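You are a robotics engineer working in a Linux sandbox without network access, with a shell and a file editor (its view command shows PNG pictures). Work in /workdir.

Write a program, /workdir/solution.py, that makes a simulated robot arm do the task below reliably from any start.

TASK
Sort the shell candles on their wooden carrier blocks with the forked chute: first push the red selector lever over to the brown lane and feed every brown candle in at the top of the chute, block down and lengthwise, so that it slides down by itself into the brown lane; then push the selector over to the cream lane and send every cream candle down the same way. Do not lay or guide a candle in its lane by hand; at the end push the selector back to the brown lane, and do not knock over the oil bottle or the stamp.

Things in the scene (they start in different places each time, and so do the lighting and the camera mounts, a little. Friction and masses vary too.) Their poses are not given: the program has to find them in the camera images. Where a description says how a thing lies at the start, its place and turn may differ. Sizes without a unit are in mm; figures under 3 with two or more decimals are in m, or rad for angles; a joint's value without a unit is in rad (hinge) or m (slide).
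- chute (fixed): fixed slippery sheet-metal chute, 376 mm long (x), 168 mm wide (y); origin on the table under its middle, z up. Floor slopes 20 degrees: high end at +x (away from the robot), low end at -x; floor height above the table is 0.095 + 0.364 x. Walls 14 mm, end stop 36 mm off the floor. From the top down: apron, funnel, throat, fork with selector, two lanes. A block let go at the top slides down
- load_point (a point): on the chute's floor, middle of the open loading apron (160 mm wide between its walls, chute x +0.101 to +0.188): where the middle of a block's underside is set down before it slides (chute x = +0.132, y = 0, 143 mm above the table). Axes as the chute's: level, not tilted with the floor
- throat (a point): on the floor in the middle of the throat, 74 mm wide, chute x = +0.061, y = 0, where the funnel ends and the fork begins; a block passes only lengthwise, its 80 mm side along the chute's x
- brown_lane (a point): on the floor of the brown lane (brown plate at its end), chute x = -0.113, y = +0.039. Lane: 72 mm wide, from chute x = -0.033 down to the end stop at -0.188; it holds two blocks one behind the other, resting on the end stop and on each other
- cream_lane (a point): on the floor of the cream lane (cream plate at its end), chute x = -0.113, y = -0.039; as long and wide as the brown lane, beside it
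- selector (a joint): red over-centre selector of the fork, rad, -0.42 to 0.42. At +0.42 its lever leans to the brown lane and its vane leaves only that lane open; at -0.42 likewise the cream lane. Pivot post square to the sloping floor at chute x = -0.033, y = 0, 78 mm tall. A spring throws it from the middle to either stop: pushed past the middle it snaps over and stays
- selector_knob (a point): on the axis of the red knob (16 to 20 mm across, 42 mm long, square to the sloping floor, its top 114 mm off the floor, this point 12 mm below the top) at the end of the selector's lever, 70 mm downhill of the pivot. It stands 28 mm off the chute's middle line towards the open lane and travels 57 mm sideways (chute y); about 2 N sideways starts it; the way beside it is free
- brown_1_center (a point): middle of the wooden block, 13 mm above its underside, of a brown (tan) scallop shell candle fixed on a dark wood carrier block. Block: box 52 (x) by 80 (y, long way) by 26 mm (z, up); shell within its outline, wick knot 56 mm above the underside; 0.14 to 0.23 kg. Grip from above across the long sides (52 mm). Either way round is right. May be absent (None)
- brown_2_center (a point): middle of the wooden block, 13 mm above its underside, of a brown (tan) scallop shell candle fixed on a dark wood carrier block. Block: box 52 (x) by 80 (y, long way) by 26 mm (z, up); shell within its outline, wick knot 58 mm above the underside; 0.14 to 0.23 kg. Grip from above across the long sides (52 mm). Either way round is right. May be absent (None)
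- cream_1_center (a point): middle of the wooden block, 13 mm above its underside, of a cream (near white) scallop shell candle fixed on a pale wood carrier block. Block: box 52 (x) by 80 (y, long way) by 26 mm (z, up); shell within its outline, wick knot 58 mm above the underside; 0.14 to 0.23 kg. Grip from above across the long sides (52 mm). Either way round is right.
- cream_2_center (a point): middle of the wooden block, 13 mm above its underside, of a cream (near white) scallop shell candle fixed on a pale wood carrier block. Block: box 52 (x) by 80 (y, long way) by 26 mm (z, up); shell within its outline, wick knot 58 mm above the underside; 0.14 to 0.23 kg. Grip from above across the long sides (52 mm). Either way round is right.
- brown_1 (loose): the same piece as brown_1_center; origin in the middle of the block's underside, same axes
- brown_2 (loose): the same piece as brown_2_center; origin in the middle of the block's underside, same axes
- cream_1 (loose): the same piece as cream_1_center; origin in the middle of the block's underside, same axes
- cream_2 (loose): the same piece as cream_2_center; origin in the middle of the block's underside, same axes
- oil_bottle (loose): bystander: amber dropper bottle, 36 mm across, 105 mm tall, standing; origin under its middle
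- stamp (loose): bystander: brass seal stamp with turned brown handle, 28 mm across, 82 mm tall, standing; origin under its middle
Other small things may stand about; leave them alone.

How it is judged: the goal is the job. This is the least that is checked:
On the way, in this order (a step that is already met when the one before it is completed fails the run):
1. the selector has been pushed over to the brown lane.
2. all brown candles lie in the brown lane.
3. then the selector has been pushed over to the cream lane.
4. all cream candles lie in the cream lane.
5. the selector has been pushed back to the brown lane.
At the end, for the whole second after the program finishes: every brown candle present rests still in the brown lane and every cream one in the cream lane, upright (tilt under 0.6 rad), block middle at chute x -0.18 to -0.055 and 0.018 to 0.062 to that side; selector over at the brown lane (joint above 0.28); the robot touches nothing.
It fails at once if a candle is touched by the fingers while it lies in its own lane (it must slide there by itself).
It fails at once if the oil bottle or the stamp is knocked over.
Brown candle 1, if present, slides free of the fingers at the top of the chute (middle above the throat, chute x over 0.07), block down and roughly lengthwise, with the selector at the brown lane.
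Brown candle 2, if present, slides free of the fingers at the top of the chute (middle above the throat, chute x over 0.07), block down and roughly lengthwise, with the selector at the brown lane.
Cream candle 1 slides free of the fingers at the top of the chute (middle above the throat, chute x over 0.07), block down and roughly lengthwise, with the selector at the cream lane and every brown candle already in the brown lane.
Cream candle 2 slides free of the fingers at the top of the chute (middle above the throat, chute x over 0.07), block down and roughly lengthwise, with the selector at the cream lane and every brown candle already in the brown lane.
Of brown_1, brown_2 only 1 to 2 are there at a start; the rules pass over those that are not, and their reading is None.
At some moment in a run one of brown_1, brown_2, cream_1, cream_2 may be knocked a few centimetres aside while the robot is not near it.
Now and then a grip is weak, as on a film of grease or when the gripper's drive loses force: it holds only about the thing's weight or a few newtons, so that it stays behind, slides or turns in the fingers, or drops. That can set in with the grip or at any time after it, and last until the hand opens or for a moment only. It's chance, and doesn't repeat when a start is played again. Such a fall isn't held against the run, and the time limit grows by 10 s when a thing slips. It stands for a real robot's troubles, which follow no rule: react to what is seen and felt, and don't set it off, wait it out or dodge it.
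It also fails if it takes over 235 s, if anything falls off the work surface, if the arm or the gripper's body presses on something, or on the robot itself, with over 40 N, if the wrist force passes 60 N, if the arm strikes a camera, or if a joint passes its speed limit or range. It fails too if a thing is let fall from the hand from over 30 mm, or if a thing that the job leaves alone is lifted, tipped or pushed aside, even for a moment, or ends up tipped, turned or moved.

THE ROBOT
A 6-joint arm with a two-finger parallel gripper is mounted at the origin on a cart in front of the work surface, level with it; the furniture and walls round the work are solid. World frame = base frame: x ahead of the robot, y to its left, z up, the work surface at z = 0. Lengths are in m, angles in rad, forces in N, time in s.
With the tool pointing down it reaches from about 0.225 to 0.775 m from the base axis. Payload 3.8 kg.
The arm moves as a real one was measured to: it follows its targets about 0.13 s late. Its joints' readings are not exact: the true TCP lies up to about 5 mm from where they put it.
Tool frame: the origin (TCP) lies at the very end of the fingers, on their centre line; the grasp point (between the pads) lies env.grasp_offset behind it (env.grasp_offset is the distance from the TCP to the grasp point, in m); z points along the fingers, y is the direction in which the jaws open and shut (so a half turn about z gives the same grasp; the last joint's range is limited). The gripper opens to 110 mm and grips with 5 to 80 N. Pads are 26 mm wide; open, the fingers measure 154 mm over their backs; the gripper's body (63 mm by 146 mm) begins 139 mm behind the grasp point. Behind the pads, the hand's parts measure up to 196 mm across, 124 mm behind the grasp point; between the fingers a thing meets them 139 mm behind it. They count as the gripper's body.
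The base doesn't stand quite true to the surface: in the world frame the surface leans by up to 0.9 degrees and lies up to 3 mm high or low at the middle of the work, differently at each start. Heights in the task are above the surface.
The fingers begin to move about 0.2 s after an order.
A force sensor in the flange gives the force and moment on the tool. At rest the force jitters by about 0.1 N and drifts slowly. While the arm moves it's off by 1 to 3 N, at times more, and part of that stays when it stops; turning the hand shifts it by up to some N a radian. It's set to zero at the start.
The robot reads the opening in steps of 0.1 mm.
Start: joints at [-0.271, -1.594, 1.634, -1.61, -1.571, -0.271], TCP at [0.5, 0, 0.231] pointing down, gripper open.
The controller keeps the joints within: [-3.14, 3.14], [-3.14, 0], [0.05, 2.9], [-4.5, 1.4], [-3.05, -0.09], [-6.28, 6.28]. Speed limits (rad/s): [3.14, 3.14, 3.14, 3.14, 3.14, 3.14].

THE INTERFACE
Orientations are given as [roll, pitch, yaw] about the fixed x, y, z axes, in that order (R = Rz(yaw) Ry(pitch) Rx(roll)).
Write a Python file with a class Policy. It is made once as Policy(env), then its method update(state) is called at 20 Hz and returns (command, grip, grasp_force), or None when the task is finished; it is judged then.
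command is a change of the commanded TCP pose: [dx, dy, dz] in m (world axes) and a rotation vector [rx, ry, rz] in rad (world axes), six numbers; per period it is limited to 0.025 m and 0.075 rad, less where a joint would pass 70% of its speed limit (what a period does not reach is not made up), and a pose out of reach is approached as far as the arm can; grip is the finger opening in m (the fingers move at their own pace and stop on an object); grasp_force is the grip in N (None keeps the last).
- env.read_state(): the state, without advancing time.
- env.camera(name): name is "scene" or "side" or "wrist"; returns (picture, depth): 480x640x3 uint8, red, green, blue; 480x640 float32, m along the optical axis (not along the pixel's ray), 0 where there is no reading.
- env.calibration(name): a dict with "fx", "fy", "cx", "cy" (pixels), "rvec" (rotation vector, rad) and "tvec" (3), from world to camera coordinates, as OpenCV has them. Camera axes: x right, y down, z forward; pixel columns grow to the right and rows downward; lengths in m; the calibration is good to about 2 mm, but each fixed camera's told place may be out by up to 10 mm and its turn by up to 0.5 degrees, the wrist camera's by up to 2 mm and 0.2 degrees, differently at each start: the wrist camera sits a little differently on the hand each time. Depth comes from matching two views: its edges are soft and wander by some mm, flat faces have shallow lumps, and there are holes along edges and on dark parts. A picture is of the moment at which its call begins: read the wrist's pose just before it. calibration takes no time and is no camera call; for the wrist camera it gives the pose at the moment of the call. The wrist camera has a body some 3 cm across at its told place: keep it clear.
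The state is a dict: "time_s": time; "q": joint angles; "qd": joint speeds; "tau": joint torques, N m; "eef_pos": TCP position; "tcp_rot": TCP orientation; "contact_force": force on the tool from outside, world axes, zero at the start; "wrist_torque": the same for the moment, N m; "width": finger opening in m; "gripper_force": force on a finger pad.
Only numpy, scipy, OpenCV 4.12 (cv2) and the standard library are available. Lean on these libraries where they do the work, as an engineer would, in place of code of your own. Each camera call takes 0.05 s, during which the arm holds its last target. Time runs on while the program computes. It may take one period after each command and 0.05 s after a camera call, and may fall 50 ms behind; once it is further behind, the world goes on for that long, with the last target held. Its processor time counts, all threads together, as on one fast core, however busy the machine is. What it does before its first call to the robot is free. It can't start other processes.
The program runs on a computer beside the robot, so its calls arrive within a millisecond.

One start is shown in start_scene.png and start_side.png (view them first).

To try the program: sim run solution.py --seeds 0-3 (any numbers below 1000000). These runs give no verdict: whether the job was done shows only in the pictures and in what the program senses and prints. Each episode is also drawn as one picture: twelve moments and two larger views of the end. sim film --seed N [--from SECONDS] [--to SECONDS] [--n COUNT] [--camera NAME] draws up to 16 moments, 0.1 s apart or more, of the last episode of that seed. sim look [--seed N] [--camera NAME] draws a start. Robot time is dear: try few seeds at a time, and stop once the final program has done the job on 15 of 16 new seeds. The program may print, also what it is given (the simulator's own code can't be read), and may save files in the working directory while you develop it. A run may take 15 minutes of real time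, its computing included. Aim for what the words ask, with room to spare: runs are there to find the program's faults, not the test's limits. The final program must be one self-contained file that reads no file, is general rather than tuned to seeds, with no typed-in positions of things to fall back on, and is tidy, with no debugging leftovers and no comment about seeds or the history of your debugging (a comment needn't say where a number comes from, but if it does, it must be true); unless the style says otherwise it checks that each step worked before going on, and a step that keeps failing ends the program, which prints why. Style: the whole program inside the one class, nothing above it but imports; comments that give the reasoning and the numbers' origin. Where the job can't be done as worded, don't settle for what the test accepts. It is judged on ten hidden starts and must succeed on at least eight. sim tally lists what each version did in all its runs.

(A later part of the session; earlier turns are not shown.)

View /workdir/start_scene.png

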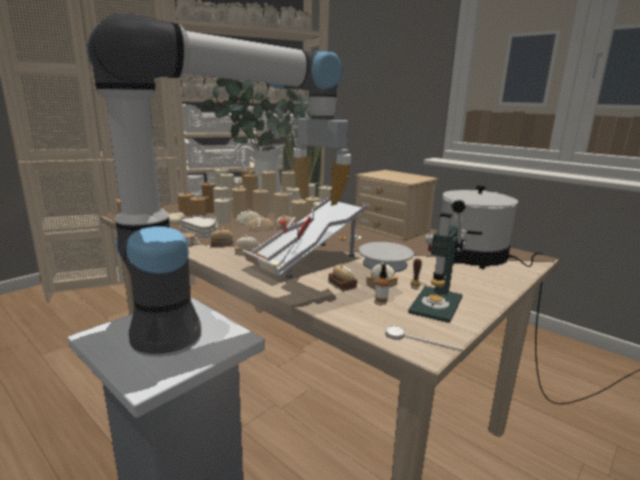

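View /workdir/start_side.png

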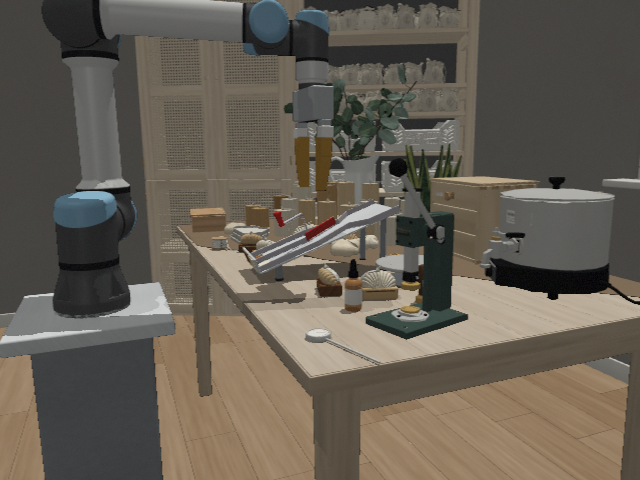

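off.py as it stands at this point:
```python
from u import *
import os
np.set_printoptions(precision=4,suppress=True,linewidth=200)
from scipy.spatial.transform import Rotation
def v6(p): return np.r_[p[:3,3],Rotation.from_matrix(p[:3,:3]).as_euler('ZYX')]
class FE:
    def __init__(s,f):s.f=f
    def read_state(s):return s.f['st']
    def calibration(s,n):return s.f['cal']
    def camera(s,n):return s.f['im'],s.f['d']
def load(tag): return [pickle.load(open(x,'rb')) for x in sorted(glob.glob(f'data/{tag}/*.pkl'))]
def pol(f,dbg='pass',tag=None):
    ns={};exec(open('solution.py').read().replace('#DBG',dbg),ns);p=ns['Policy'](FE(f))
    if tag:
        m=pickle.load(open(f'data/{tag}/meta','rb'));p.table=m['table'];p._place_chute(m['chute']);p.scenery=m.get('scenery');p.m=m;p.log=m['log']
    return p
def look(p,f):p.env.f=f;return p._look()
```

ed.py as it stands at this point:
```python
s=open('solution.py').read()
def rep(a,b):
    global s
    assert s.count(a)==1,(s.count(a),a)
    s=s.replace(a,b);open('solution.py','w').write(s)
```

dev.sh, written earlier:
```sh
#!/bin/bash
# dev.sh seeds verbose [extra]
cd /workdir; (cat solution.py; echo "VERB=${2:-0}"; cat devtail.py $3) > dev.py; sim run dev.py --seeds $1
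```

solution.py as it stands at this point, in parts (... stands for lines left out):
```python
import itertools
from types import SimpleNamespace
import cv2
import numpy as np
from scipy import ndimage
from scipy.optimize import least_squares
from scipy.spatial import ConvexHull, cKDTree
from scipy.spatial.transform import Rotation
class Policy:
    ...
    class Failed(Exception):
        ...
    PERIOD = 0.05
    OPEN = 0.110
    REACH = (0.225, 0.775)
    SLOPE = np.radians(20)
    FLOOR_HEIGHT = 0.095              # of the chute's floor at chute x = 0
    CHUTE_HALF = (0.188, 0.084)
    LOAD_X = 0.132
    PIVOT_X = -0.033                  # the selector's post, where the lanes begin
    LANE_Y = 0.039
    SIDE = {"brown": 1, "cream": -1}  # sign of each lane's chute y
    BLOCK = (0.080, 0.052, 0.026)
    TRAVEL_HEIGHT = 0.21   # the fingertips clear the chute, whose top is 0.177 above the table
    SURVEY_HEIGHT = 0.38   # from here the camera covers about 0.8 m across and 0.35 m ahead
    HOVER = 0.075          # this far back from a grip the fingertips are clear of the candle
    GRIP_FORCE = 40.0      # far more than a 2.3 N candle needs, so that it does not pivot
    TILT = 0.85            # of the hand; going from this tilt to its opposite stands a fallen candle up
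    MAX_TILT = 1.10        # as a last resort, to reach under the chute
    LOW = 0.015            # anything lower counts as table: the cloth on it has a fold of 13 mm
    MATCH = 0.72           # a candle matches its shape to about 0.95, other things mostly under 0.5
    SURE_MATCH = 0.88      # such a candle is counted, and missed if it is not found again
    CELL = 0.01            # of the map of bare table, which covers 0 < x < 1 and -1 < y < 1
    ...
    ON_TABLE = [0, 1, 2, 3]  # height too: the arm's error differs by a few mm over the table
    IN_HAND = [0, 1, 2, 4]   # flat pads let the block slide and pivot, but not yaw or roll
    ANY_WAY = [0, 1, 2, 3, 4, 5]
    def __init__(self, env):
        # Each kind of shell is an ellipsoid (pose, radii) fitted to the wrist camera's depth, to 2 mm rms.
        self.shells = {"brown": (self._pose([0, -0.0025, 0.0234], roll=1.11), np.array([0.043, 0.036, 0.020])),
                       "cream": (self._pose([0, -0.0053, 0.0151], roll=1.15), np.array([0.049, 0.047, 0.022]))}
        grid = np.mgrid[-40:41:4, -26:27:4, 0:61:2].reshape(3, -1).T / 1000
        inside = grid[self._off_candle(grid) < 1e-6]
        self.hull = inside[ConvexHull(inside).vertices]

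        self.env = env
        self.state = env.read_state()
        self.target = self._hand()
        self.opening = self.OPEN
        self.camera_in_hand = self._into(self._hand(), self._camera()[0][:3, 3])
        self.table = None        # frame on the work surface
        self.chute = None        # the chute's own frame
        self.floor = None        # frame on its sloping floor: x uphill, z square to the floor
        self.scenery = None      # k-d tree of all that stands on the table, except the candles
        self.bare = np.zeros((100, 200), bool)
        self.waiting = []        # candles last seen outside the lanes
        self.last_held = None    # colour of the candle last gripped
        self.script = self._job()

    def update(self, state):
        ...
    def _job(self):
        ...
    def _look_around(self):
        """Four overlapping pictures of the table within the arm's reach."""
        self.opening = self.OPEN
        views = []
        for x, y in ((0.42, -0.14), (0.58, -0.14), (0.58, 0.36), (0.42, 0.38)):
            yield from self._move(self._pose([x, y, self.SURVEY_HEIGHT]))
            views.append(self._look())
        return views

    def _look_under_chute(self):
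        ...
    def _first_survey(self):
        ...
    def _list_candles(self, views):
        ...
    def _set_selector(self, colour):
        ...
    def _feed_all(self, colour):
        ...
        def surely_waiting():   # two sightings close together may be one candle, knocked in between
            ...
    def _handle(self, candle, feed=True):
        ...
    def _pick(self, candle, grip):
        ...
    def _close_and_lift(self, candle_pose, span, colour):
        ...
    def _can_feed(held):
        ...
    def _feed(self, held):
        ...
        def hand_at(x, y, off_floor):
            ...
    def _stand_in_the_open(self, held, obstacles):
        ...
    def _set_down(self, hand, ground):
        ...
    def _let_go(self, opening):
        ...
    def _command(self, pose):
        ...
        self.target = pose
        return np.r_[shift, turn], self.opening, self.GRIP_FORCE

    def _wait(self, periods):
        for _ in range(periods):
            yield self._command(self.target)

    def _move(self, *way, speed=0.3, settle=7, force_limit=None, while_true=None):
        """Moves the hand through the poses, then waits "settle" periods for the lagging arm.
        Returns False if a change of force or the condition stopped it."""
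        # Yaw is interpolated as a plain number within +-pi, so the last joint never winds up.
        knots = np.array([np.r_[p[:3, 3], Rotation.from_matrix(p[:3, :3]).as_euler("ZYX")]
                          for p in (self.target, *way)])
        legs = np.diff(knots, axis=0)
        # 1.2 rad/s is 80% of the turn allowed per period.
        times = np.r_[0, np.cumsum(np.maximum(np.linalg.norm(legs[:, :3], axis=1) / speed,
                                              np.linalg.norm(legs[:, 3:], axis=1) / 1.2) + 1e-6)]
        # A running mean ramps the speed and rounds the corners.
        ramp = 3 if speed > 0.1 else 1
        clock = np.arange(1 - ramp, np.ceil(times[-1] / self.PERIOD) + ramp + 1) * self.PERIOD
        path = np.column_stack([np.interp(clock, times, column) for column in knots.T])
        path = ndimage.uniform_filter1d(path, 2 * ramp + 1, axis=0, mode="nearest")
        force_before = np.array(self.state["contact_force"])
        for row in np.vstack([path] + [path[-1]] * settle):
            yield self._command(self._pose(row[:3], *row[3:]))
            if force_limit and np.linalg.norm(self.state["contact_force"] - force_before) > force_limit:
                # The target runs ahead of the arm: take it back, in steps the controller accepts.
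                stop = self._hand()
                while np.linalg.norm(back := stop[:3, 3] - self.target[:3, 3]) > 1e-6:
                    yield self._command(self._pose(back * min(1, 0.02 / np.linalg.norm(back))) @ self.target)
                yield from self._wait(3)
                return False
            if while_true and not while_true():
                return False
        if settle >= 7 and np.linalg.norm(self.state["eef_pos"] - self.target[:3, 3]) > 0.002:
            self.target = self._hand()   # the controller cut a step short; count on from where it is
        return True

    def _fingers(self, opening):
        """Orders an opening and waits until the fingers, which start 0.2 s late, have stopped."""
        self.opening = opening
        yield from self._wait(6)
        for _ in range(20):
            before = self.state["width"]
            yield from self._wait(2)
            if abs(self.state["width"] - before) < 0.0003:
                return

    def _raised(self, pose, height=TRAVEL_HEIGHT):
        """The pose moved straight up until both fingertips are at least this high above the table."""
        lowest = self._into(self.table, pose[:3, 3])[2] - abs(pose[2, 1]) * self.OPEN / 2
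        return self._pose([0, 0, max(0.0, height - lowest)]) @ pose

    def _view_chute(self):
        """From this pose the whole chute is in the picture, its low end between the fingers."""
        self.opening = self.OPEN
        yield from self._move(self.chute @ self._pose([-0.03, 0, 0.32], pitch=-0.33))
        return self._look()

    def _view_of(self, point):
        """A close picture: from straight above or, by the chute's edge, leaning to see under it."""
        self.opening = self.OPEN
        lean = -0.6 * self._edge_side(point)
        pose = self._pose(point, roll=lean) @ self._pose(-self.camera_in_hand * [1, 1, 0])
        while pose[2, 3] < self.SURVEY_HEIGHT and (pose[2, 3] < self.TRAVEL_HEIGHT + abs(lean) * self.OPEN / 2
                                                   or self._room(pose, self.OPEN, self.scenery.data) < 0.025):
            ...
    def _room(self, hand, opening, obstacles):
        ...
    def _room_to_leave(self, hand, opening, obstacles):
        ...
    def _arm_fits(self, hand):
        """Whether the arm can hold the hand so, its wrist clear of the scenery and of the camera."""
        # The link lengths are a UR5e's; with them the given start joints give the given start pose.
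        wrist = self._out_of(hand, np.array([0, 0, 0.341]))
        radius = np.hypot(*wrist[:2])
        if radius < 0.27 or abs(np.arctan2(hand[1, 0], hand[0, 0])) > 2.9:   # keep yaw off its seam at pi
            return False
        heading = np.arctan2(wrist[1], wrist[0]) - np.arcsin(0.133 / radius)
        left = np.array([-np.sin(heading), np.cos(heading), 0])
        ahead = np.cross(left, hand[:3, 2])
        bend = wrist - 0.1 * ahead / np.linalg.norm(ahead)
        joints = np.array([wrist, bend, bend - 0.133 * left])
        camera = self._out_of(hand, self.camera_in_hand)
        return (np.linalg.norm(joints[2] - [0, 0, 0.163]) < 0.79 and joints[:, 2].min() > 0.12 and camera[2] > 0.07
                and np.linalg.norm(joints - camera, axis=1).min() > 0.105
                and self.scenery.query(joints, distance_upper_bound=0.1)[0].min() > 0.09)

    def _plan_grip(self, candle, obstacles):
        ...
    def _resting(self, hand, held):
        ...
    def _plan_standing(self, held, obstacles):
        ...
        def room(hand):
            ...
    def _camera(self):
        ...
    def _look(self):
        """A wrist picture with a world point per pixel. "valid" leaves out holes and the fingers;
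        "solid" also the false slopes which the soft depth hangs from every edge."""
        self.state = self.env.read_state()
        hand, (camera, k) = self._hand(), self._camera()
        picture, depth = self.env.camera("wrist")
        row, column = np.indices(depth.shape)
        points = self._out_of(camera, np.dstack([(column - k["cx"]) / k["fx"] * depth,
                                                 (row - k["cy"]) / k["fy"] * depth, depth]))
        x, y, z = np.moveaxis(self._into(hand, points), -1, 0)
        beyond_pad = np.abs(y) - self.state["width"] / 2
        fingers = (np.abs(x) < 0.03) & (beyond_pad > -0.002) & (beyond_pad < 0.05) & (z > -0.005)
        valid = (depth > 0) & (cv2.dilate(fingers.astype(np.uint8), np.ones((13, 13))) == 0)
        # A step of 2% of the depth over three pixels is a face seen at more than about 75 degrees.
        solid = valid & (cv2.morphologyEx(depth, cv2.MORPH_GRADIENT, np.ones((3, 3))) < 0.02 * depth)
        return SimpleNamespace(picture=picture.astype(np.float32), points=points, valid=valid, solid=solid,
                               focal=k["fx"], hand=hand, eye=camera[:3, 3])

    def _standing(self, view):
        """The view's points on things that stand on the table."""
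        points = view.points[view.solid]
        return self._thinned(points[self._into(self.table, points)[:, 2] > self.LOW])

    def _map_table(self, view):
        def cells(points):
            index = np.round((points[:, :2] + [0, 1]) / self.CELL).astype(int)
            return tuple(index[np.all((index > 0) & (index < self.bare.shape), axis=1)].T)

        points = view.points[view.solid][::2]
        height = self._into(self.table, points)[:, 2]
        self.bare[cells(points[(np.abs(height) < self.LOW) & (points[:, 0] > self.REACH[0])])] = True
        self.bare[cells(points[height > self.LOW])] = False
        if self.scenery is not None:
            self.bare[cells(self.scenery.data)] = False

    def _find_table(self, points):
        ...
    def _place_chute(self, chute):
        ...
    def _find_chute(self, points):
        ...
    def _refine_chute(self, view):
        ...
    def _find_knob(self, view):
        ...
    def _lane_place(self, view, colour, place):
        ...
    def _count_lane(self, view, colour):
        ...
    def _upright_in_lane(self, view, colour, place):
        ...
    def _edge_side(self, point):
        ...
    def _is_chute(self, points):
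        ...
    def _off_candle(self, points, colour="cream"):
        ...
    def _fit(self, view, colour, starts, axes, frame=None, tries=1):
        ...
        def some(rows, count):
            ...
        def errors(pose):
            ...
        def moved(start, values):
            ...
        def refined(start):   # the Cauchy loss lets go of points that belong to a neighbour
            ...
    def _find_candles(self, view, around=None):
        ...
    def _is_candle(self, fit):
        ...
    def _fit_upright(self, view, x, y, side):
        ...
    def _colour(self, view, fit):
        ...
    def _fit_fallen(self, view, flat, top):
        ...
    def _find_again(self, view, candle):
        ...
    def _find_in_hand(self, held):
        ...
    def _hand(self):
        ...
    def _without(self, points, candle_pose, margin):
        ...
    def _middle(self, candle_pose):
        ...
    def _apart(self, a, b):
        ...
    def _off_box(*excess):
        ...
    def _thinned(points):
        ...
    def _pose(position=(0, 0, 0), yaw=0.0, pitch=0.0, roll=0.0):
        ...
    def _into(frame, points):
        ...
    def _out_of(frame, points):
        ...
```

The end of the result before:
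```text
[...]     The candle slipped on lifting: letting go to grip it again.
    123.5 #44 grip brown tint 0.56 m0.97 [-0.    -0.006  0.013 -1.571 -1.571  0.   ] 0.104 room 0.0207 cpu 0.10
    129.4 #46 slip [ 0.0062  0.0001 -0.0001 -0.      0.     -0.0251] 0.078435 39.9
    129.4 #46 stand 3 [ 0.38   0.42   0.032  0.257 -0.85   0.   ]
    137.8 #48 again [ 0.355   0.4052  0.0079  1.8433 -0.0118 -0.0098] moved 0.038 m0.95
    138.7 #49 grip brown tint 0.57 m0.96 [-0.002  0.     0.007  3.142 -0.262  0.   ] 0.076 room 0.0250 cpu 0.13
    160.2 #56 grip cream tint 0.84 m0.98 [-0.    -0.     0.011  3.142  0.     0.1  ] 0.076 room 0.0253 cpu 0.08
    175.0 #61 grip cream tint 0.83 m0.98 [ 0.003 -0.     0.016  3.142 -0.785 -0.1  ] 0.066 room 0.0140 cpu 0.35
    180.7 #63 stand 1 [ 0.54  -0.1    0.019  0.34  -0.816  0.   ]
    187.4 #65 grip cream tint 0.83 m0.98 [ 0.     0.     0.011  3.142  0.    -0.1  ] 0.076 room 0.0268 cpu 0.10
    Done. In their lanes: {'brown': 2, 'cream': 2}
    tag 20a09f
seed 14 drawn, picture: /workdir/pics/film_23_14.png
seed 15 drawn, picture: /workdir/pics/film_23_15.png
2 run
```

```bash
cd /workdir; cat > a11.py <<'E'
from off import *
for tag in ('b3f4bb','20a09f'):
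    L=pickle.load(open(f'data/{tag}/meta','rb'))['log'];f=np.linalg.norm(L[:,4:7],axis=1)
    print(tag,[(round(t,1),round(x)) for t,x in zip(L[f>9,0].tolist(),f[f>9].tolist())])
ims=[]
for tag,ids in (('20a09f',(9,20,25,56,61,65)),('b3f4bb',(9,24,46)),('730054',(9,15,41,46)),('79f32b',(8,13,22,27)),('7ace07',(7,12,19,24))):
  F=load(tag);p=pol(F[0],tag=tag)
  for i in ids:
    v=look(p,F[i]);c=min(p._find_candles(v),key=lambda c:np.linalg.norm((c.pose[:3,3]-v.eye)[:2]))
    q=p._into(p.table,v.points[v.solid]);m=p._into(p.table,c.pose[:3,3]);k=(np.hypot(*(q-m)[:,:2].T)<.08)&(abs(q[:,2])<.012)
    o=p._without(np.vstack([p._standing(v),p.scenery.data]),c.pose,.007)
    r=[(round(p._room(h,.076,o),3),round(p._room_to_leave(h,.076,o),3),p._arm_fits(h)) for h in (c.pose@p._pose([0,0,.007],y) for y in (0,np.pi))]
    print(tag,i,c.colour,m.round(4),'local table %.4f'%np.median(q[k,2]),np.array(r,float).ravel())
    if tag=='20a09f':ims.append(F[i]['im'])
cv2.imwrite('m.png',np.vstack([np.hstack(ims[:3]),np.hstack(ims[3:])])[...,::-1])
E
OMP_NUM_THREADS=1 python3 a11.py
```

View /workdir/m.png

```text
b3f4bb [(133.5, 14), (138.9, 14), (139.0, 19), (139.0, 23), (139.1, 25), (139.1, 25), (139.2, 24), (139.2, 25), (153.3, 10)]
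20a09f [(117.8, 14), (119.8, 10), (128.8, 12), (133.9, 9), (134.0, 13), (134.0, 24), (134.1, 34), (134.1, 37), (134.2, 38), (134.2, 38), (134.3, 38), (134.3, 38), (144.0, 10), (165.5, 9), (192.1, 12)]
20a09f 9 brown [ 0.4303  0.2801 -0.0002] local table -0.0009 [-0.022 -0.021  1.    -0.022 -0.021  0.   ]
20a09f 20 brown [ 0.5466 -0.0759 -0.0008] local table -0.0002 [-0.009 -0.009  1.    -0.009 -0.009  1.   ]
20a09f 25 brown [ 0.474   0.3281 -0.0005] local table -0.0003 [-0.012 -0.012  1.    -0.009 -0.009  0.   ]
20a09f 56 cream [ 0.5907  0.4043 -0.0021] local table -0.0003 [-0.004 -0.001  1.    -0.004  0.009  1.   ]
20a09f 61 cream [ 0.6262 -0.2177 -0.0005] local table 0.0003 [-0.031 -0.031  1.    -0.031 -0.031  1.   ]
20a09f 65 cream [ 0.5436 -0.0919 -0.0013] local table -0.0003 [-0.016 -0.015  1.     0.02   0.02   1.   ]
b3f4bb 9 brown [ 0.4901 -0.1098  0.    ] local table 0.0006 [0.026 0.064 1.    0.026 0.064 1.   ]
b3f4bb 24 cream [ 0.4378  0.3939 -0.0006] local table 0.0004 [0.064 0.105 1.    0.064 0.105 1.   ]
b3f4bb 46 cream [ 0.401  -0.2609  0.0012] local table 0.0015 [0.043 0.063 1.    0.043 0.063 1.   ]
730054 9 brown [ 0.4644  0.3444 -0.0004] local table 0.0004 [0.045 0.084 1.    0.045 0.084 1.   ]
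730054 15 brown [ 0.4635 -0.2485  0.0026] local table 0.0014 [0.001 0.024 1.    0.001 0.024 0.   ]
730054 41 cream [ 0.4923 -0.0713  0.0005] local table 0.0006 [0.051 0.074 1.    0.051 0.074 1.   ]
730054 46 cream [ 0.5791  0.3905 -0.0011] local table 0.0007 [0.056 0.106 1.    0.056 0.106 1.   ]
79f32b 8 brown [ 0.5935  0.4473 -0.0005] local table -0.0001 [0.025 0.045 1.    0.023 0.024 0.   ]
79f32b 13 brown [ 0.5032  0.262  -0.0012] local table -0.0004 [0.016 0.035 0.    0.016 0.023 1.   ]
79f32b 22 cream [ 0.5151 -0.241   0.0002] local table 0.0005 [-0.002  0.005  1.     0.005  0.005  1.   ]
79f32b 27 cream [ 0.4246 -0.1674  0.0003] local table 0.0006 [-0.029 -0.029  1.    -0.029 -0.029  1.   ]
7ace07 7 brown [0.5845 0.3792 0.0004] local table 0.0005 [0.039 0.087 1.    0.039 0.087 1.   ]
7ace07 12 brown [ 0.4686  0.3737 -0.0009] local table 0.0002 [0.071 0.124 1.    0.071 0.124 1.   ]
7ace07 19 cream [ 0.457  -0.1672 -0.0001] local table 0.0003 [0.085 0.101 1.    0.085 0.101 1.   ]
7ace07 24 cream [ 0.6062 -0.1946 -0.0002] local table 0.0001 [-0.011  0.035  1.    -0.011  0.035  1.   ]
```

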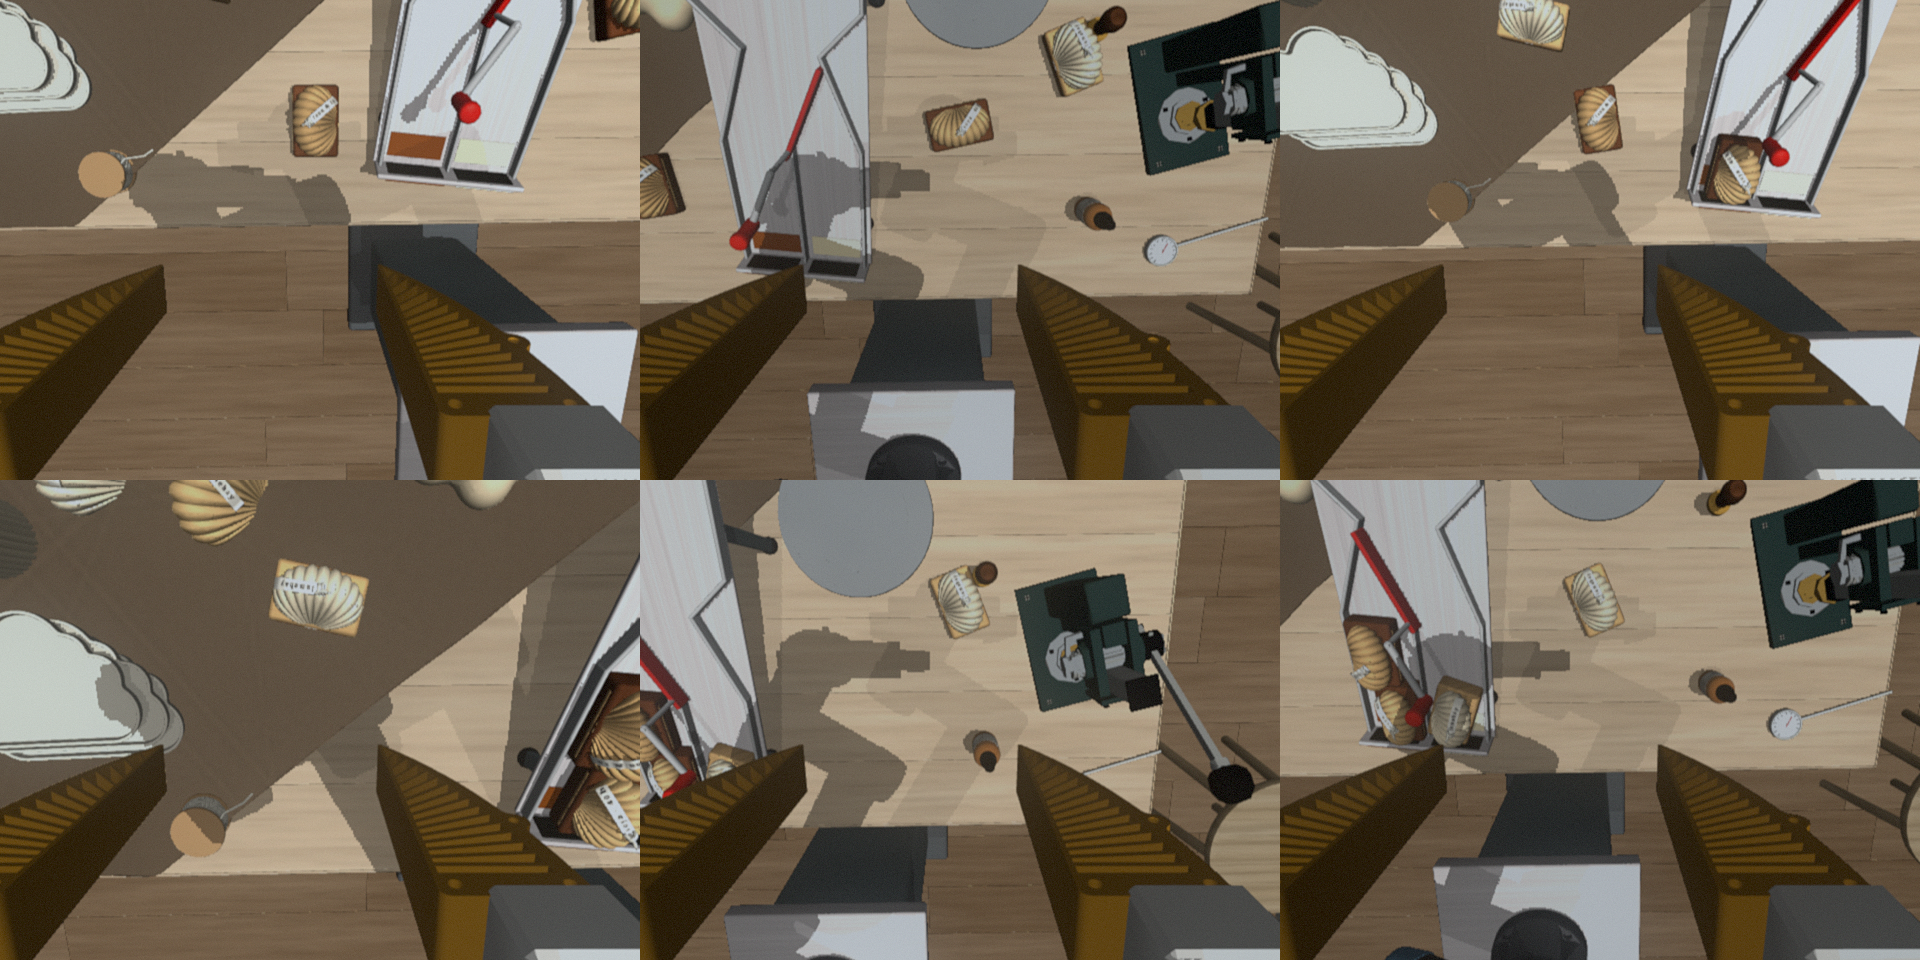

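```bash
cd /workdir; cat > a12.py <<'E'
from off import *
from scipy import ndimage as ni
tag='20a09f';F=load(tag);p=pol(F[0],tag=tag);L=p.log
for r in L[(L[:,0]>131.5)&(L[:,0]<134.7)][::3]:print(r[[0,1,2,3,10,11,12,4,5,6,7]].round(4))
ims=[]
for tag in ('20a09f','79f32b'):
  F=load(tag);p=pol(F[0],tag=tag)
  for i in range(5):
    v=look(p,F[i]);lab,n=ni.label(v.solid);sz=np.bincount(lab.ravel());h=p._into(p.table,v.points)[...,2]
    bad=v.solid&(h>.075)&~p._is_chute(v.points.reshape(-1,3)).reshape(480,640)&(v.points[...,0]<.66)&(v.points[...,0]>.3)&(v.points[...,1]>-.2)&(v.points[...,1]<.55)&(abs(p._into(p.chute,v.points)[...,1])>.09)
    print(tag,i,[(int(sz[l]),np.argwhere(bad&(lab==l))[0].tolist(),round(float(h[bad&(lab==l)].max()),3)) for l in np.unique(lab[bad])])
    im=cm(h,0,.4,v.solid);im[ni.binary_dilation(bad,iterations=6)&~ni.binary_dilation(bad,iterations=4)]=255
    if i in(0,2,3):ims.append(im)
cv2.imwrite('m.png',np.vstack([np.hstack(ims[:3]),np.hstack(ims[3:])]))
E
OMP_NUM_THREADS=1 python3 a12.py
```

View /workdir/m.png

```text
[131.5333   0.4269   0.4044   0.24     0.4186   0.4133   0.2493  -0.1324   0.6671  -0.9121   0.0777]
[131.6833   0.4112   0.4073   0.2394   0.4028   0.416    0.249   -0.1237  -0.061    0.2028   0.0777]
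[131.8333   0.3956   0.4102   0.2384   0.3887   0.4185   0.2454  -1.5852   0.475    1.8973   0.0777]
[131.9833   0.383    0.4123   0.2313   0.3812   0.4198   0.2294  -0.6678   0.5328   0.3949   0.0777]
[132.1333   0.3766   0.413    0.2126   0.38     0.42     0.2017  -1.4665  -0.5863  -0.4007   0.0777]
[132.2833   0.3754   0.413    0.1849   0.38     0.42     0.1717  -0.0206   0.4696  -0.9776   0.0777]
[132.4333   0.3754   0.4129   0.1552   0.38     0.42     0.1417   0.0982   0.2224   0.626    0.0777]
[132.5833   0.3754   0.4129   0.1252   0.38     0.42     0.1117  -1.3228   0.3902  -0.9199   0.0777]
[132.7333   0.3754   0.4129   0.0952   0.38     0.42     0.0817  -0.2113   0.8172   0.0397   0.0777]
[132.8833   0.3753   0.4127   0.067    0.38     0.42     0.0603  -1.3581  -0.1684  -1.2476   0.0777]
[133.0333   0.3751   0.4125   0.0486   0.38     0.42     0.0516  -1.4928   0.6277  -1.539    0.0777]
[133.1833   0.3751   0.4125   0.0425   0.38     0.42     0.0516  -0.9821   0.1158  -0.4234   0.0777]
[133.4333   0.3752   0.4126   0.0415   0.38     0.42     0.0476  -0.9209   0.5765   0.7165   0.0777]
[133.5833   0.3752   0.4126   0.0352   0.38     0.4199   0.0398  -1.2213   0.3906  -0.1687   0.0777]
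[133.7333   0.3753   0.4125   0.031    0.38     0.4199   0.0398  -1.5662  -0.1819   4.5919   0.0777]
[133.8833   0.3755   0.4127   0.0308   0.38     0.4199   0.0386  -1.9875  -0.9599   7.0779   0.0777]
[134.0333   0.3749   0.4115   0.0289   0.3756   0.4128   0.0306  -2.708    5.0975  23.7103   0.0778]
[134.1833   0.3735   0.4085   0.0272   0.3756   0.4128   0.0306  -2.2018   8.3067  36.9249   0.0778]
[134.3333   0.3734   0.4081   0.0271   0.3756   0.4128   0.0306  -1.707    8.7819  37.0581   0.0778]
[134.4833   0.3709   0.4055   0.0213   0.3756   0.4128   0.0306  -1.0794   0.0801   1.0801   0.104 ]
[134.6333   0.3709   0.4054   0.0211   0.3756   0.4128   0.0306  -0.8103   0.0906   1.3096   0.1064]
20a09f 0 [(1, [323, 393], 0.437), (1, [326, 394], 0.439), (1, [344, 399], 0.449), (1, [347, 398], 0.447), (1, [364, 409], 0.467), (1, [369, 404], 0.459), (1, [370, 413], 0.471), (1, [373, 410], 0.468), (1, [377, 413], 0.473), (4, [385, 414], 0.477), (2, [387, 418], 0.481), (1, [389, 417], 0.48), (1, [390, 423], 0.486), (1, [391, 416], 0.477), (1, [394, 423], 0.486), (1, [395, 421], 0.484), (1, [400, 414], 0.476), (3, [417, 433], 0.5), (1, [421, 429], 0.495), (3, [422, 428], 0.496), (3, [422, 433], 0.5), (2, [424, 431], 0.498), (1, [426, 430], 0.497), (1, [428, 429], 0.496), (3, [430, 428], 0.495), (3, [434, 430], 0.497), (1, [435, 426], 0.493), (3, [437, 429], 0.497), (3, [441, 431], 0.497)]
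20a09f 1 [(1, [317, 392], 0.431), (1, [343, 394], 0.437), (1, [352, 406], 0.461), (1, [356, 407], 0.462), (1, [358, 407], 0.461), (2, [358, 409], 0.465), (1, [360, 404], 0.458), (1, [366, 408], 0.465), (1, [369, 412], 0.47), (3, [370, 406], 0.464), (1, [370, 413], 0.471), (2, [371, 414], 0.472), (2, [374, 414], 0.473), (1, [375, 406], 0.463), (1, [379, 411], 0.471), (1, [386, 420], 0.483), (1, [389, 416], 0.477), (1, [389, 419], 0.481), (1, [392, 424], 0.486), (1, [412, 426], 0.49), (1, [412, 432], 0.496), (3, [417, 426], 0.491), (1, [423, 428], 0.494), (1, [423, 431], 0.496), (4, [426, 432], 0.498), (1, [437, 425], 0.492)]
20a09f 2 [(1, [315, 389], 0.415), (1, [332, 394], 0.43), (1, [333, 399], 0.441), (1, [342, 393], 0.428), (1, [343, 392], 0.428), (1, [348, 397], 0.438), (1, [358, 402], 0.447), (2, [368, 409], 0.46), (4, [368, 412], 0.464), (1, [376, 408], 0.46), (1, [379, 410], 0.462), (1, [381, 407], 0.458), (1, [382, 415], 0.469), (1, [384, 409], 0.462), (1, [385, 410], 0.463), (2, [386, 420], 0.476), (1, [387, 410], 0.462), (1, [388, 422], 0.476), (2, [389, 419], 0.473), (3, [399, 415], 0.47), (3, [407, 428], 0.486), (1, [409, 431], 0.489), (6, [412, 432], 0.49), (1, [416, 431], 0.489), (1, [419, 432], 0.491), (1, [420, 431], 0.49), (1, [431, 429], 0.487), (2, [437, 426], 0.485), (1, [437, 431], 0.489), (2, [442, 429], 0.488), (2, [443, 426], 0.485), (1, [451, 428], 0.489), (1, [453, 431], 0.491), (1, [459, 430], 0.49)]
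20a09f 3 [(2, [361, 406], 0.456), (2, [373, 411], 0.465), (3, [373, 416], 0.47), (3, [376, 414], 0.469), (1, [377, 417], 0.472), (1, [382, 418], 0.474), (1, [384, 414], 0.468), (1, [384, 419], 0.474), (1, [387, 416], 0.472), (1, [387, 422], 0.477), (1, [389, 417], 0.472), (1, [407, 429], 0.487), (2, [410, 426], 0.484), (1, [414, 422], 0.48), (2, [414, 430], 0.49), (1, [415, 426], 0.485), (1, [418, 428], 0.487), (2, [422, 432], 0.492), (1, [426, 432], 0.492), (2, [429, 431], 0.491), (1, [431, 432], 0.491), (2, [432, 430], 0.49), (1, [435, 429], 0.487), (1, [435, 432], 0.49), (3, [441, 427], 0.488), (1, [445, 429], 0.489), (3, [446, 427], 0.488), (1, [451, 430], 0.491)]
20a09f 4 []
79f32b 0 [(1, [371, 405], 0.458)]
79f32b 1 []
79f32b 2 [(2, [365, 409], 0.459), (1, [370, 409], 0.459), (1, [374, 408], 0.458)]
79f32b 3 []
79f32b 4 []
```

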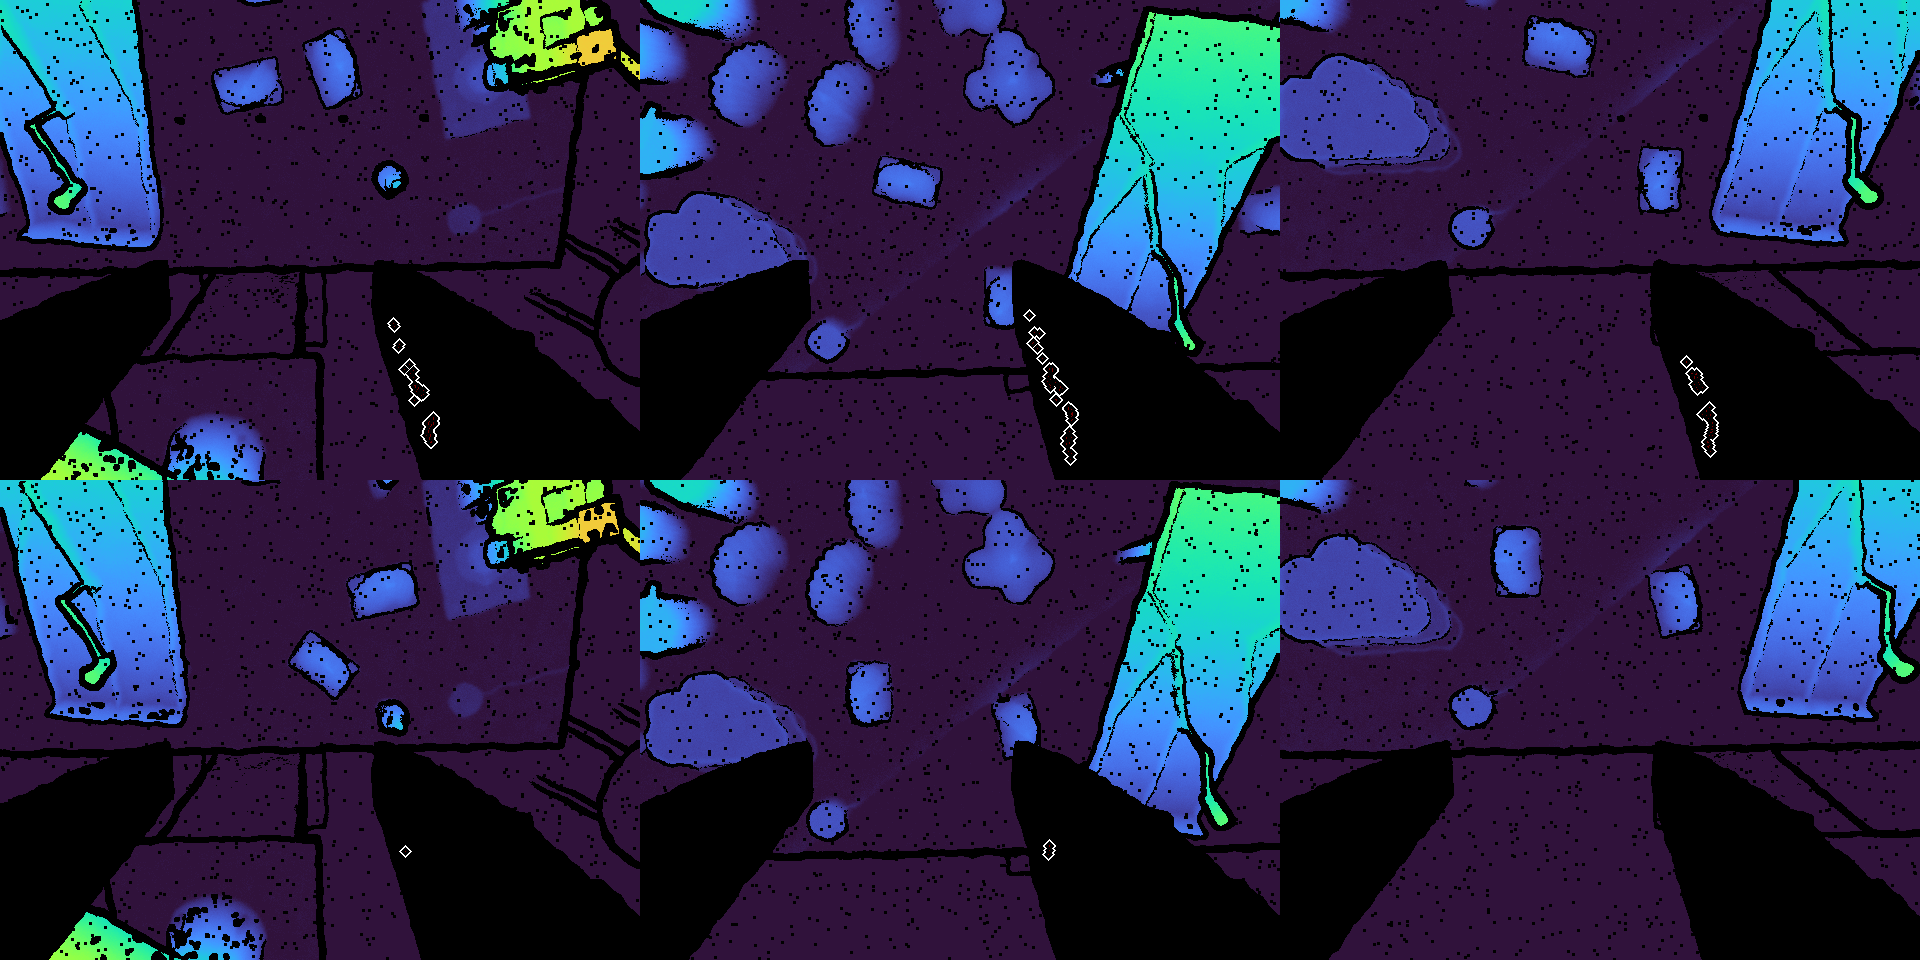

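```bash
cd /workdir; python3 - <<'E'
from ed import rep
rep("""        fingers = (np.abs(x) < 0.03) & (beyond_pad > -0.002) & (beyond_pad < 0.05) & (z > -0.005)
""","""        fingers = (np.abs(x) < 0.03) & (beyond_pad > -0.005) & (beyond_pad < 0.05) & (z > -0.005)
""")
rep("""        return self._thinned(points[self._into(self.table, points)[:, 2] > self.LOW])
""","""        x, _, height = self._into(self.table, points).T
        return self._thinned(points[(height > self.LOW) & (x > self.REACH[0])])   # nearer is the robot
""")
rep("""        \"\"\"Four overlapping pictures of the table within the arm's reach.\"\"\"""","""        \"\"\"Four overlapping pictures of the table within the arm's reach. The first looks outwards,
        to take in the tops of tall things beside the work as well.\"\"\"""")
rep("""        for x, y in ((0.42, -0.14), (0.58, -0.14), (0.58, 0.36), (0.42, 0.38)):
            yield from self._move(self._pose([x, y, self.SURVEY_HEIGHT]))
""","""        for x, y, roll in ((0.43, -0.20, -0.28), (0.58, -0.14, 0), (0.58, 0.36, 0), (0.42, 0.38, 0)):
            yield from self._move(self._pose([x, y, self.SURVEY_HEIGHT], roll=roll))
""")
rep("        if radius < 0.27 or abs(np.arctan2(hand[1, 0], hand[0, 0])) > 2.9:   # keep yaw off its seam at pi\n",
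"        if not 0.27 < radius < 0.8 or abs(np.arctan2(hand[1, 0], hand[0, 0])) > 2.9:   # yaw's seam is at pi\n")
s=open('solution.py').read()
a=s.index("    def _move(");b=s.index("    def _fingers(")
rep(s[a:b],'''    def _move(self, *way, speed=0.3, settle=7, force_limit=None, while_true=None):
        """Moves the hand through the poses, then waits "settle" periods for the lagging arm.
        Returns False if a change of force or the condition stopped it."""
        knots = self._knots(way)
        legs = np.diff(knots, axis=0)
        # 1.2 rad/s is 80% of the turn allowed per period. With the hand tilted far over, the wrist's
        # joints must turn faster than the hand does.
        turn_rate = 1.2 if np.abs(knots[:, 4:]).max() < 0.7 else 0.7
        times = np.r_[0, np.cumsum(np.maximum(np.linalg.norm(legs[:, :3], axis=1) / speed,
                                              np.linalg.norm(legs[:, 3:], axis=1) / turn_rate) + 1e-6)]
        # A running mean ramps the speed and rounds the corners.
        ramp = 3 if speed > 0.1 else 1
        clock = np.arange(1 - ramp, np.ceil(times[-1] / self.PERIOD) + ramp + 1) * self.PERIOD
        path = np.column_stack([np.interp(clock, times, column) for column in knots.T])
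        path = ndimage.uniform_filter1d(path, 2 * ramp + 1, axis=0, mode="nearest")
        force_before, fastest = np.array(self.state["contact_force"]), 0.0
        for row in np.vstack([path] + [path[-1]] * settle):
            yield self._command(self._pose(row[:3], *row[3:]))
            fastest = max(fastest, np.abs(self.state["qd"]).max())
            if force_limit and np.linalg.norm(self.state["contact_force"] - force_before) > force_limit:
                # The target runs ahead of the arm: take it back, in steps the controller accepts.
                stop = self._hand()
                while np.linalg.norm(back := stop[:3, 3] - self.target[:3, 3]) > 1e-6:
                    yield self._command(self._pose(back * min(1, 0.02 / np.linalg.norm(back))) @ self.target)
                yield from self._wait(3)
                return False
            if while_true and not while_true():
                return False
        # The controller cuts steps short at 2.2 rad/s or out of reach: then count on from where the arm is.
        if fastest > 2.0 or (settle >= 7 and np.linalg.norm(self.state["eef_pos"] - self.target[:3, 3]) > 0.003):
            yield from self._wait(7)
            self.target = self._hand()
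            if speed > 0.1:
                return (yield from self._move(way[-1], speed=0.05, force_limit=force_limit))
        return True

    def _knots(self, way):
        """The way as rows of x, y, z, yaw, pitch, roll, with any leg that would brush a thing taller
        than the chute lifted over it. Yaw stays within +-pi, so the last joint never winds up."""
        rows = [np.r_[p[:3, 3], Rotation.from_matrix(p[:3, :3]).as_euler("ZYX")] for p in (self.target, *way)]
        tall = self.scenery.data[self.scenery.data[:, 2] > 0.195][::2]
        knots = rows[:1]
        for start, end in zip(rows, rows[1:]):
            lift = np.zeros(6)
            while lift[2] < 0.2 and min(start[2], end[2]) > 0.17:
                rooms = [self._room(self._pose(row[:3], *row[3:]), self.state["width"], tall)
                         for row in np.linspace(start, end, 10) + lift]
                if min(rooms) >= min(0.015, rooms[0], rooms[-1]) - 0.003 and (min(rooms) > 0 or lift[2] == 0):
                    break
                lift[2] += 0.05
            knots += [start + lift, end + lift, end]
        return np.array(knots)

''')
rep("        self.scenery = None      # k-d tree of all that stands on the table, except the candles\n","        self.scenery = cKDTree(np.empty((0, 3)))   # all that stands on the table, except the candles\n")
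rep("""        if self.scenery is not None:
            self.bare[cells(self.scenery.data)] = False""","""        self.bare[cells(self.scenery.data)] = False""")
E
cat >> devtail.py <<'E'
    def _knots(s,w):
        k=super()._knots(w)
        if k[:,2].max()>max(p[2,3] for p in (s.target,*w))+.01: s.P('LIFTED leg',k[0,:3],k[-1,:3],k[:,2].max())
        return k
E
./dev.sh 15-22 0 | grep -v drawn
```

```text
seed 15: ran (109.17 s, 5.03 s of it while the program computed)
  peaks (forces smoothed over 0.04 s; joint_speed as a share of its limit): {'wrist_N': 11.06, 'joint_speed': 0.45}
  printed:
    12.1 #6 chute [ 0.5619  0.1076  0.0044 -0.0945] b[ 0.55 -0.08 -0.    1.74 -0.01 -0.01] m0.99 c[ 0.56 -0.18 -0.   -2.8   0.01 -0.01] m0.99 c[ 0.59  0.4   0.01 -1.72  0.02  0.  ] m0.98 b[ 0.43  0.28  0.01  0.02 -0.01  0.01] m0.97
    22.8 #9 grip brown tint 0.60 m0.96 [0.    0.    0.007 3.142 0.    0.   ] 0.076 room 0.0229 cpu 0.11
    37.7 #14 grip brown tint 0.57 m0.96 [0.    0.    0.007 0.    0.    0.   ] 0.076 room 0.0081 cpu 0.12
    57.9 #21 again None
    60.8 #22 grip cream tint 0.84 m0.99 [0.    0.    0.007 3.142 0.    0.   ] 0.076 room 0.0568 cpu 0.06
    85.8 #33 chute [ 0.5619  0.1076  0.0044 -0.0945] c[ 0.63 -0.22  0.   -2.77  0.01 -0.01] m1.00
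    89.0 #34 grip cream tint 0.83 m0.99 [ 0.02  -0.     0.007  3.142  0.     0.   ] 0.076 room 0.0121 cpu 0.09
    Done. In their lanes: {'brown': 2, 'cream': 2}
    tag ec7d75
seed 16: ran (91.33 s, 3.18 s of it while the program computed)
  peaks (forces smoothed over 0.04 s; joint_speed as a share of its limit): {'wrist_N': 8.74, 'joint_speed': 0.41}
  printed:
    12.2 #6 chute [ 0.5535  0.0858  0.0066 -0.0198] c[0.5  0.28 0.   2.54 0.   0.  ] m0.99 c[ 0.43  0.38  0.   -1.96 -0.    0.  ] m0.99 b[ 0.45 -0.06  0.01 -3.05  0.    0.  ] m0.98 b[ 0.39 -0.18  0.01 -0.44 -0.   -0.  ] m0.96
    22.7 #9 grip brown tint 0.60 m0.96 [-0.    -0.001  0.007  3.142  0.     0.1  ] 0.066 room 0.0081 cpu 0.10
    36.2 #14 grip brown tint 0.56 m0.96 [0.    0.    0.007 0.    0.    0.   ] 0.076 room 0.0529 cpu 0.12
    41.4 #16 slip [ 0.0012  0.001   0.0002  0.     -0.0983  0.    ] 0.04977 39.9
    43.9 #17 slip [-0.0011  0.0001 -0.0002 -0.      0.1     0.    ] 0.04977 39.9
    56.6 #21 grip cream tint 0.82 m0.98 [0.    0.    0.007 3.142 0.    0.   ] 0.076 room 0.0379 cpu 0.14
    70.4 #26 grip cream tint 0.83 m0.98 [0.    0.    0.007 3.142 0.    0.   ] 0.076 room 0.0757 cpu 0.13
    Done. In their lanes: {'brown': 2, 'cream': 2}
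    tag 37f6bd
seed 17: ran (90.73 s, 3.93 s of it while the program computed)
  peaks (forces smoothed over 0.04 s; joint_speed as a share of its limit): {'wrist_N': 8.45, 'joint_speed': 0.5}
  printed:
    12.3 #6 chute [ 0.5758  0.0729  0.007  -0.0164] c[ 0.5   0.37  0.01 -1.14  0.01  0.01] m0.99 c[ 0.6  -0.2   0.   -3.03  0.01 -0.01] m0.98 b[ 0.38  0.23  0.01  2.92  0.01 -0.02] m0.96
    22.7 #9 grip brown tint 0.54 m0.95 [-0.002  0.     0.007  3.142 -0.262  0.   ] 0.076 room 0.0087 cpu 0.11
    46.3 #20 chute [ 0.5758  0.0729  0.007  -0.0164] c[ 0.44  0.37  0.01 -1.12  0.01  0.01] m1.00 c[ 0.6  -0.2   0.   -3.03  0.01 -0.01] m0.99
    56.6 #23 grip cream tint 0.75 m0.98 [0.    0.    0.007 0.    0.    0.   ] 0.076 room 0.1156 cpu 0.10
    71.0 #28 grip cream tint 0.75 m0.98 [0.    0.    0.007 3.142 0.    0.   ] 0.076 room 0.0351 cpu 0.09
    Done. In their lanes: {'brown': 1, 'cream': 2}
    tag ea9478
seed 18: ran (95.12 s, 3.72 s of it while the program computed)
  peaks (forces smoothed over 0.04 s; joint_speed as a share of its limit): {'wrist_N': 9.62, 'joint_speed': 0.46}
  printed:
    12.1 #6 chute [ 0.5661  0.1218  0.0069 -0.0856] b[ 0.4   0.35  0.   -0.8  -0.01  0.02] m1.00 b[ 0.39 -0.24  0.    0.42 -0.02 -0.  ] m0.99 c[ 0.54 -0.12  0.01  0.93 -0.01 -0.01] m0.98 c[ 0.46  0.45  0.01  2.43  0.01 -0.02] m0.98
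    23.0 #9 grip brown tint 0.58 m0.96 [0.    0.    0.007 0.    0.    0.   ] 0.076 room 0.0284 cpu 0.13
    37.9 #14 again [ 0.3692 -0.2744  0.0048  0.4752 -0.0186 -0.0041] moved 0.045 m0.95
    38.8 #15 grip brown tint 0.55 m0.96 [0.    0.    0.007 0.    0.    0.   ] 0.076 room 0.0378 cpu 0.10
    44.4 #17 slip [ 0.0017  0.0005 -0.0001 -0.     -0.1433  0.    ] 0.04893 40.0
    47.1 #18 slip [-0.0014 -0.0004 -0.0001 -0.      0.159  -0.    ] 0.04893 40.0
    59.8 #22 grip cream tint 0.79 m0.98 [0.    0.    0.007 0.    0.    0.   ] 0.076 room 0.0350 cpu 0.13
    65.4 #24 slip [-0.0005  0.0005  0.      0.      0.0024 -0.    ] 0.049455 33.6
    67.8 #25 slip [ 0.001   0.0002  0.0001 -0.     -0.1048 -0.    ] 0.049455 33.6
    74.5 #27 grip cream tint 0.79 m0.99 [0.    0.    0.007 3.142 0.    0.   ] 0.076 room 0.0418 cpu 0.12
    Done. In their lanes: {'brown': 2, 'cream': 2}
    tag b17396
seed 19: ran (93.03 s, 2.28 s of it while the program computed)
  peaks (forces smoothed over 0.04 s; joint_speed as a share of its limit): {'wrist_N': 9.0, 'joint_speed': 0.47}
  printed:
    12.1 #6 chute [ 0.5507  0.1139  0.0068 -0.1036] c[ 0.54  0.39  0.01 -2.12  0.02  0.01] m0.99 b[ 0.43 -0.25  0.   -0.41 -0.01  0.02] m0.98 c[ 0.51 -0.09  0.   -0.55 -0.01  0.02] m0.98 b[ 0.37  0.39  0.    0.51 -0.02  0.  ] m0.98
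    22.7 #9 grip brown tint 0.60 m0.95 [0.    0.    0.007 0.    0.    0.   ] 0.076 room 0.0283 cpu 0.10
    37.1 #14 again [ 0.3678  0.3946  0.0082  0.4829 -0.0189  0.0016] moved 0.009 m0.96
    37.1 #14 grip brown tint 0.57 m0.96 [0.    0.    0.007 0.    0.    0.   ] 0.076 room 0.0454 cpu 0.13
    44.9 #17 slip [ 0.0015  0.0002  0.0002  0.     -0.1688 -0.    ] 0.04977 40.0
    57.5 #21 again [ 0.5021  0.3755  0.0075 -2.1292  0.0172  0.0082] moved 0.036 m0.99
    58.4 #22 grip cream tint 0.82 m0.99 [0.    0.    0.007 3.142 0.    0.   ] 0.076 room 0.1040 cpu 0.12
    72.8 #27 grip cream tint 0.82 m0.98 [0.    0.    0.007 0.    0.    0.   ] 0.076 room 0.0447 cpu 0.11
    Done. In their lanes: {'brown': 2, 'cream': 2}
    tag 2eb154
seed 20: ran (91.5 s, 3.95 s of it while the program computed)
  peaks (forces smoothed over 0.04 s; joint_speed as a share of its limit): {'wrist_N': 10.43, 'joint_speed': 0.5}
  printed:
    12.1 #6 chute [0.5455 0.0875 0.0054 0.0283] c[ 0.54  0.42  0.   -0.11 -0.01 -0.01] m0.99 c[ 0.5  -0.23  0.01 -1.73 -0.    0.01] m0.99 b[ 0.45  0.27  0.    2.39  0.01 -0.  ] m0.97
    22.4 #9 grip brown tint 0.57 m0.97 [0.    0.    0.007 3.142 0.    0.   ] 0.076 room 0.0431 cpu 0.11
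    45.9 #20 chute [0.5455 0.0875 0.0054 0.0283] c[ 0.54  0.41  0.   -0.08 -0.01 -0.01] m0.99 c[ 0.5  -0.23  0.01 -1.68 -0.01  0.01] m0.98
    55.9 #23 grip cream tint 0.82 m0.99 [0.    0.    0.007 0.    0.    0.   ] 0.076 room 0.0773 cpu 0.07
    69.8 #28 grip cream tint 0.82 m0.98 [0.    0.    0.007 3.142 0.    0.   ] 0.076 room 0.0433 cpu 0.09
    Done. In their lanes: {'brown': 1, 'cream': 2}
    tag 196ce5
seed 21: ran (91.27 s, 3.57 s of it while the program computed)
  peaks (forces smoothed over 0.04 s; joint_speed as a share of its limit): {'wrist_N': 4.6, 'joint_speed': 0.45}
  printed:
    12.1 #6 chute [ 0.5665  0.1053  0.0054 -0.0904] c[ 0.39  0.28  0.01  2.58 -0.    0.01] m0.99 c[ 0.62 -0.23  0.01  0.3   0.01 -0.  ] m0.99 b[ 0.53 -0.1   0.01 -1.79 -0.01 -0.01] m0.98
    22.1 #9 grip brown tint 0.59 m0.96 [0.    0.    0.007 3.142 0.    0.   ] 0.076 room 0.0425 cpu 0.10
    47.0 #20 chute [ 0.5665  0.1053  0.0054 -0.0904] c[ 0.62 -0.23  0.01  0.3   0.01 -0.  ] m0.98 c[ 0.39  0.28  0.    2.58 -0.    0.01] m0.98
    57.2 #23 grip cream tint 0.82 m0.99 [0.    0.    0.007 0.    0.    0.   ] 0.076 room 0.0117 cpu 0.10
    70.9 #28 grip cream tint 0.83 m0.98 [0.    0.    0.007 3.142 0.    0.   ] 0.076 room 0.0110 cpu 0.11
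    Done. In their lanes: {'brown': 1, 'cream': 2}
    tag ac1850
seed 22: ran (93.11 s, 2.71 s of it while the program computed)
  peaks (forces smoothed over 0.04 s; joint_speed as a share of its limit): {'wrist_N': 8.65, 'joint_speed': 0.51}
  printed:
    12.2 #6 chute [0.5745 0.097  0.0015 0.0519] b[ 0.42  0.32 -0.    1.94  0.    0.  ] m0.99 c[ 0.54  0.32 -0.    2.32  0.    0.  ] m0.99 c[ 0.5  -0.24  0.    1.05  0.   -0.  ] m0.99 b[ 0.55 -0.11  0.   -1.18 -0.   -0.  ] m0.97
    22.8 #9 grip brown tint 0.54 m0.95 [0.    0.    0.007 3.142 0.    0.   ] 0.076 room 0.0188 cpu 0.13
    37.1 #14 grip brown tint 0.57 m0.96 [0.    0.    0.007 0.    0.    0.   ] 0.076 room 0.0216 cpu 0.12
    57.8 #21 grip cream tint 0.82 m0.99 [0.    0.    0.007 3.142 0.    0.   ] 0.076 room 0.0818 cpu 0.12
    72.2 #26 grip cream tint 0.82 m0.99 [0.    0.    0.007 0.    0.    0.   ] 0.076 room 0.0171 cpu 0.08
    Done. In their lanes: {'brown': 2, 'cream': 2}
    tag 76415d
8 run
```

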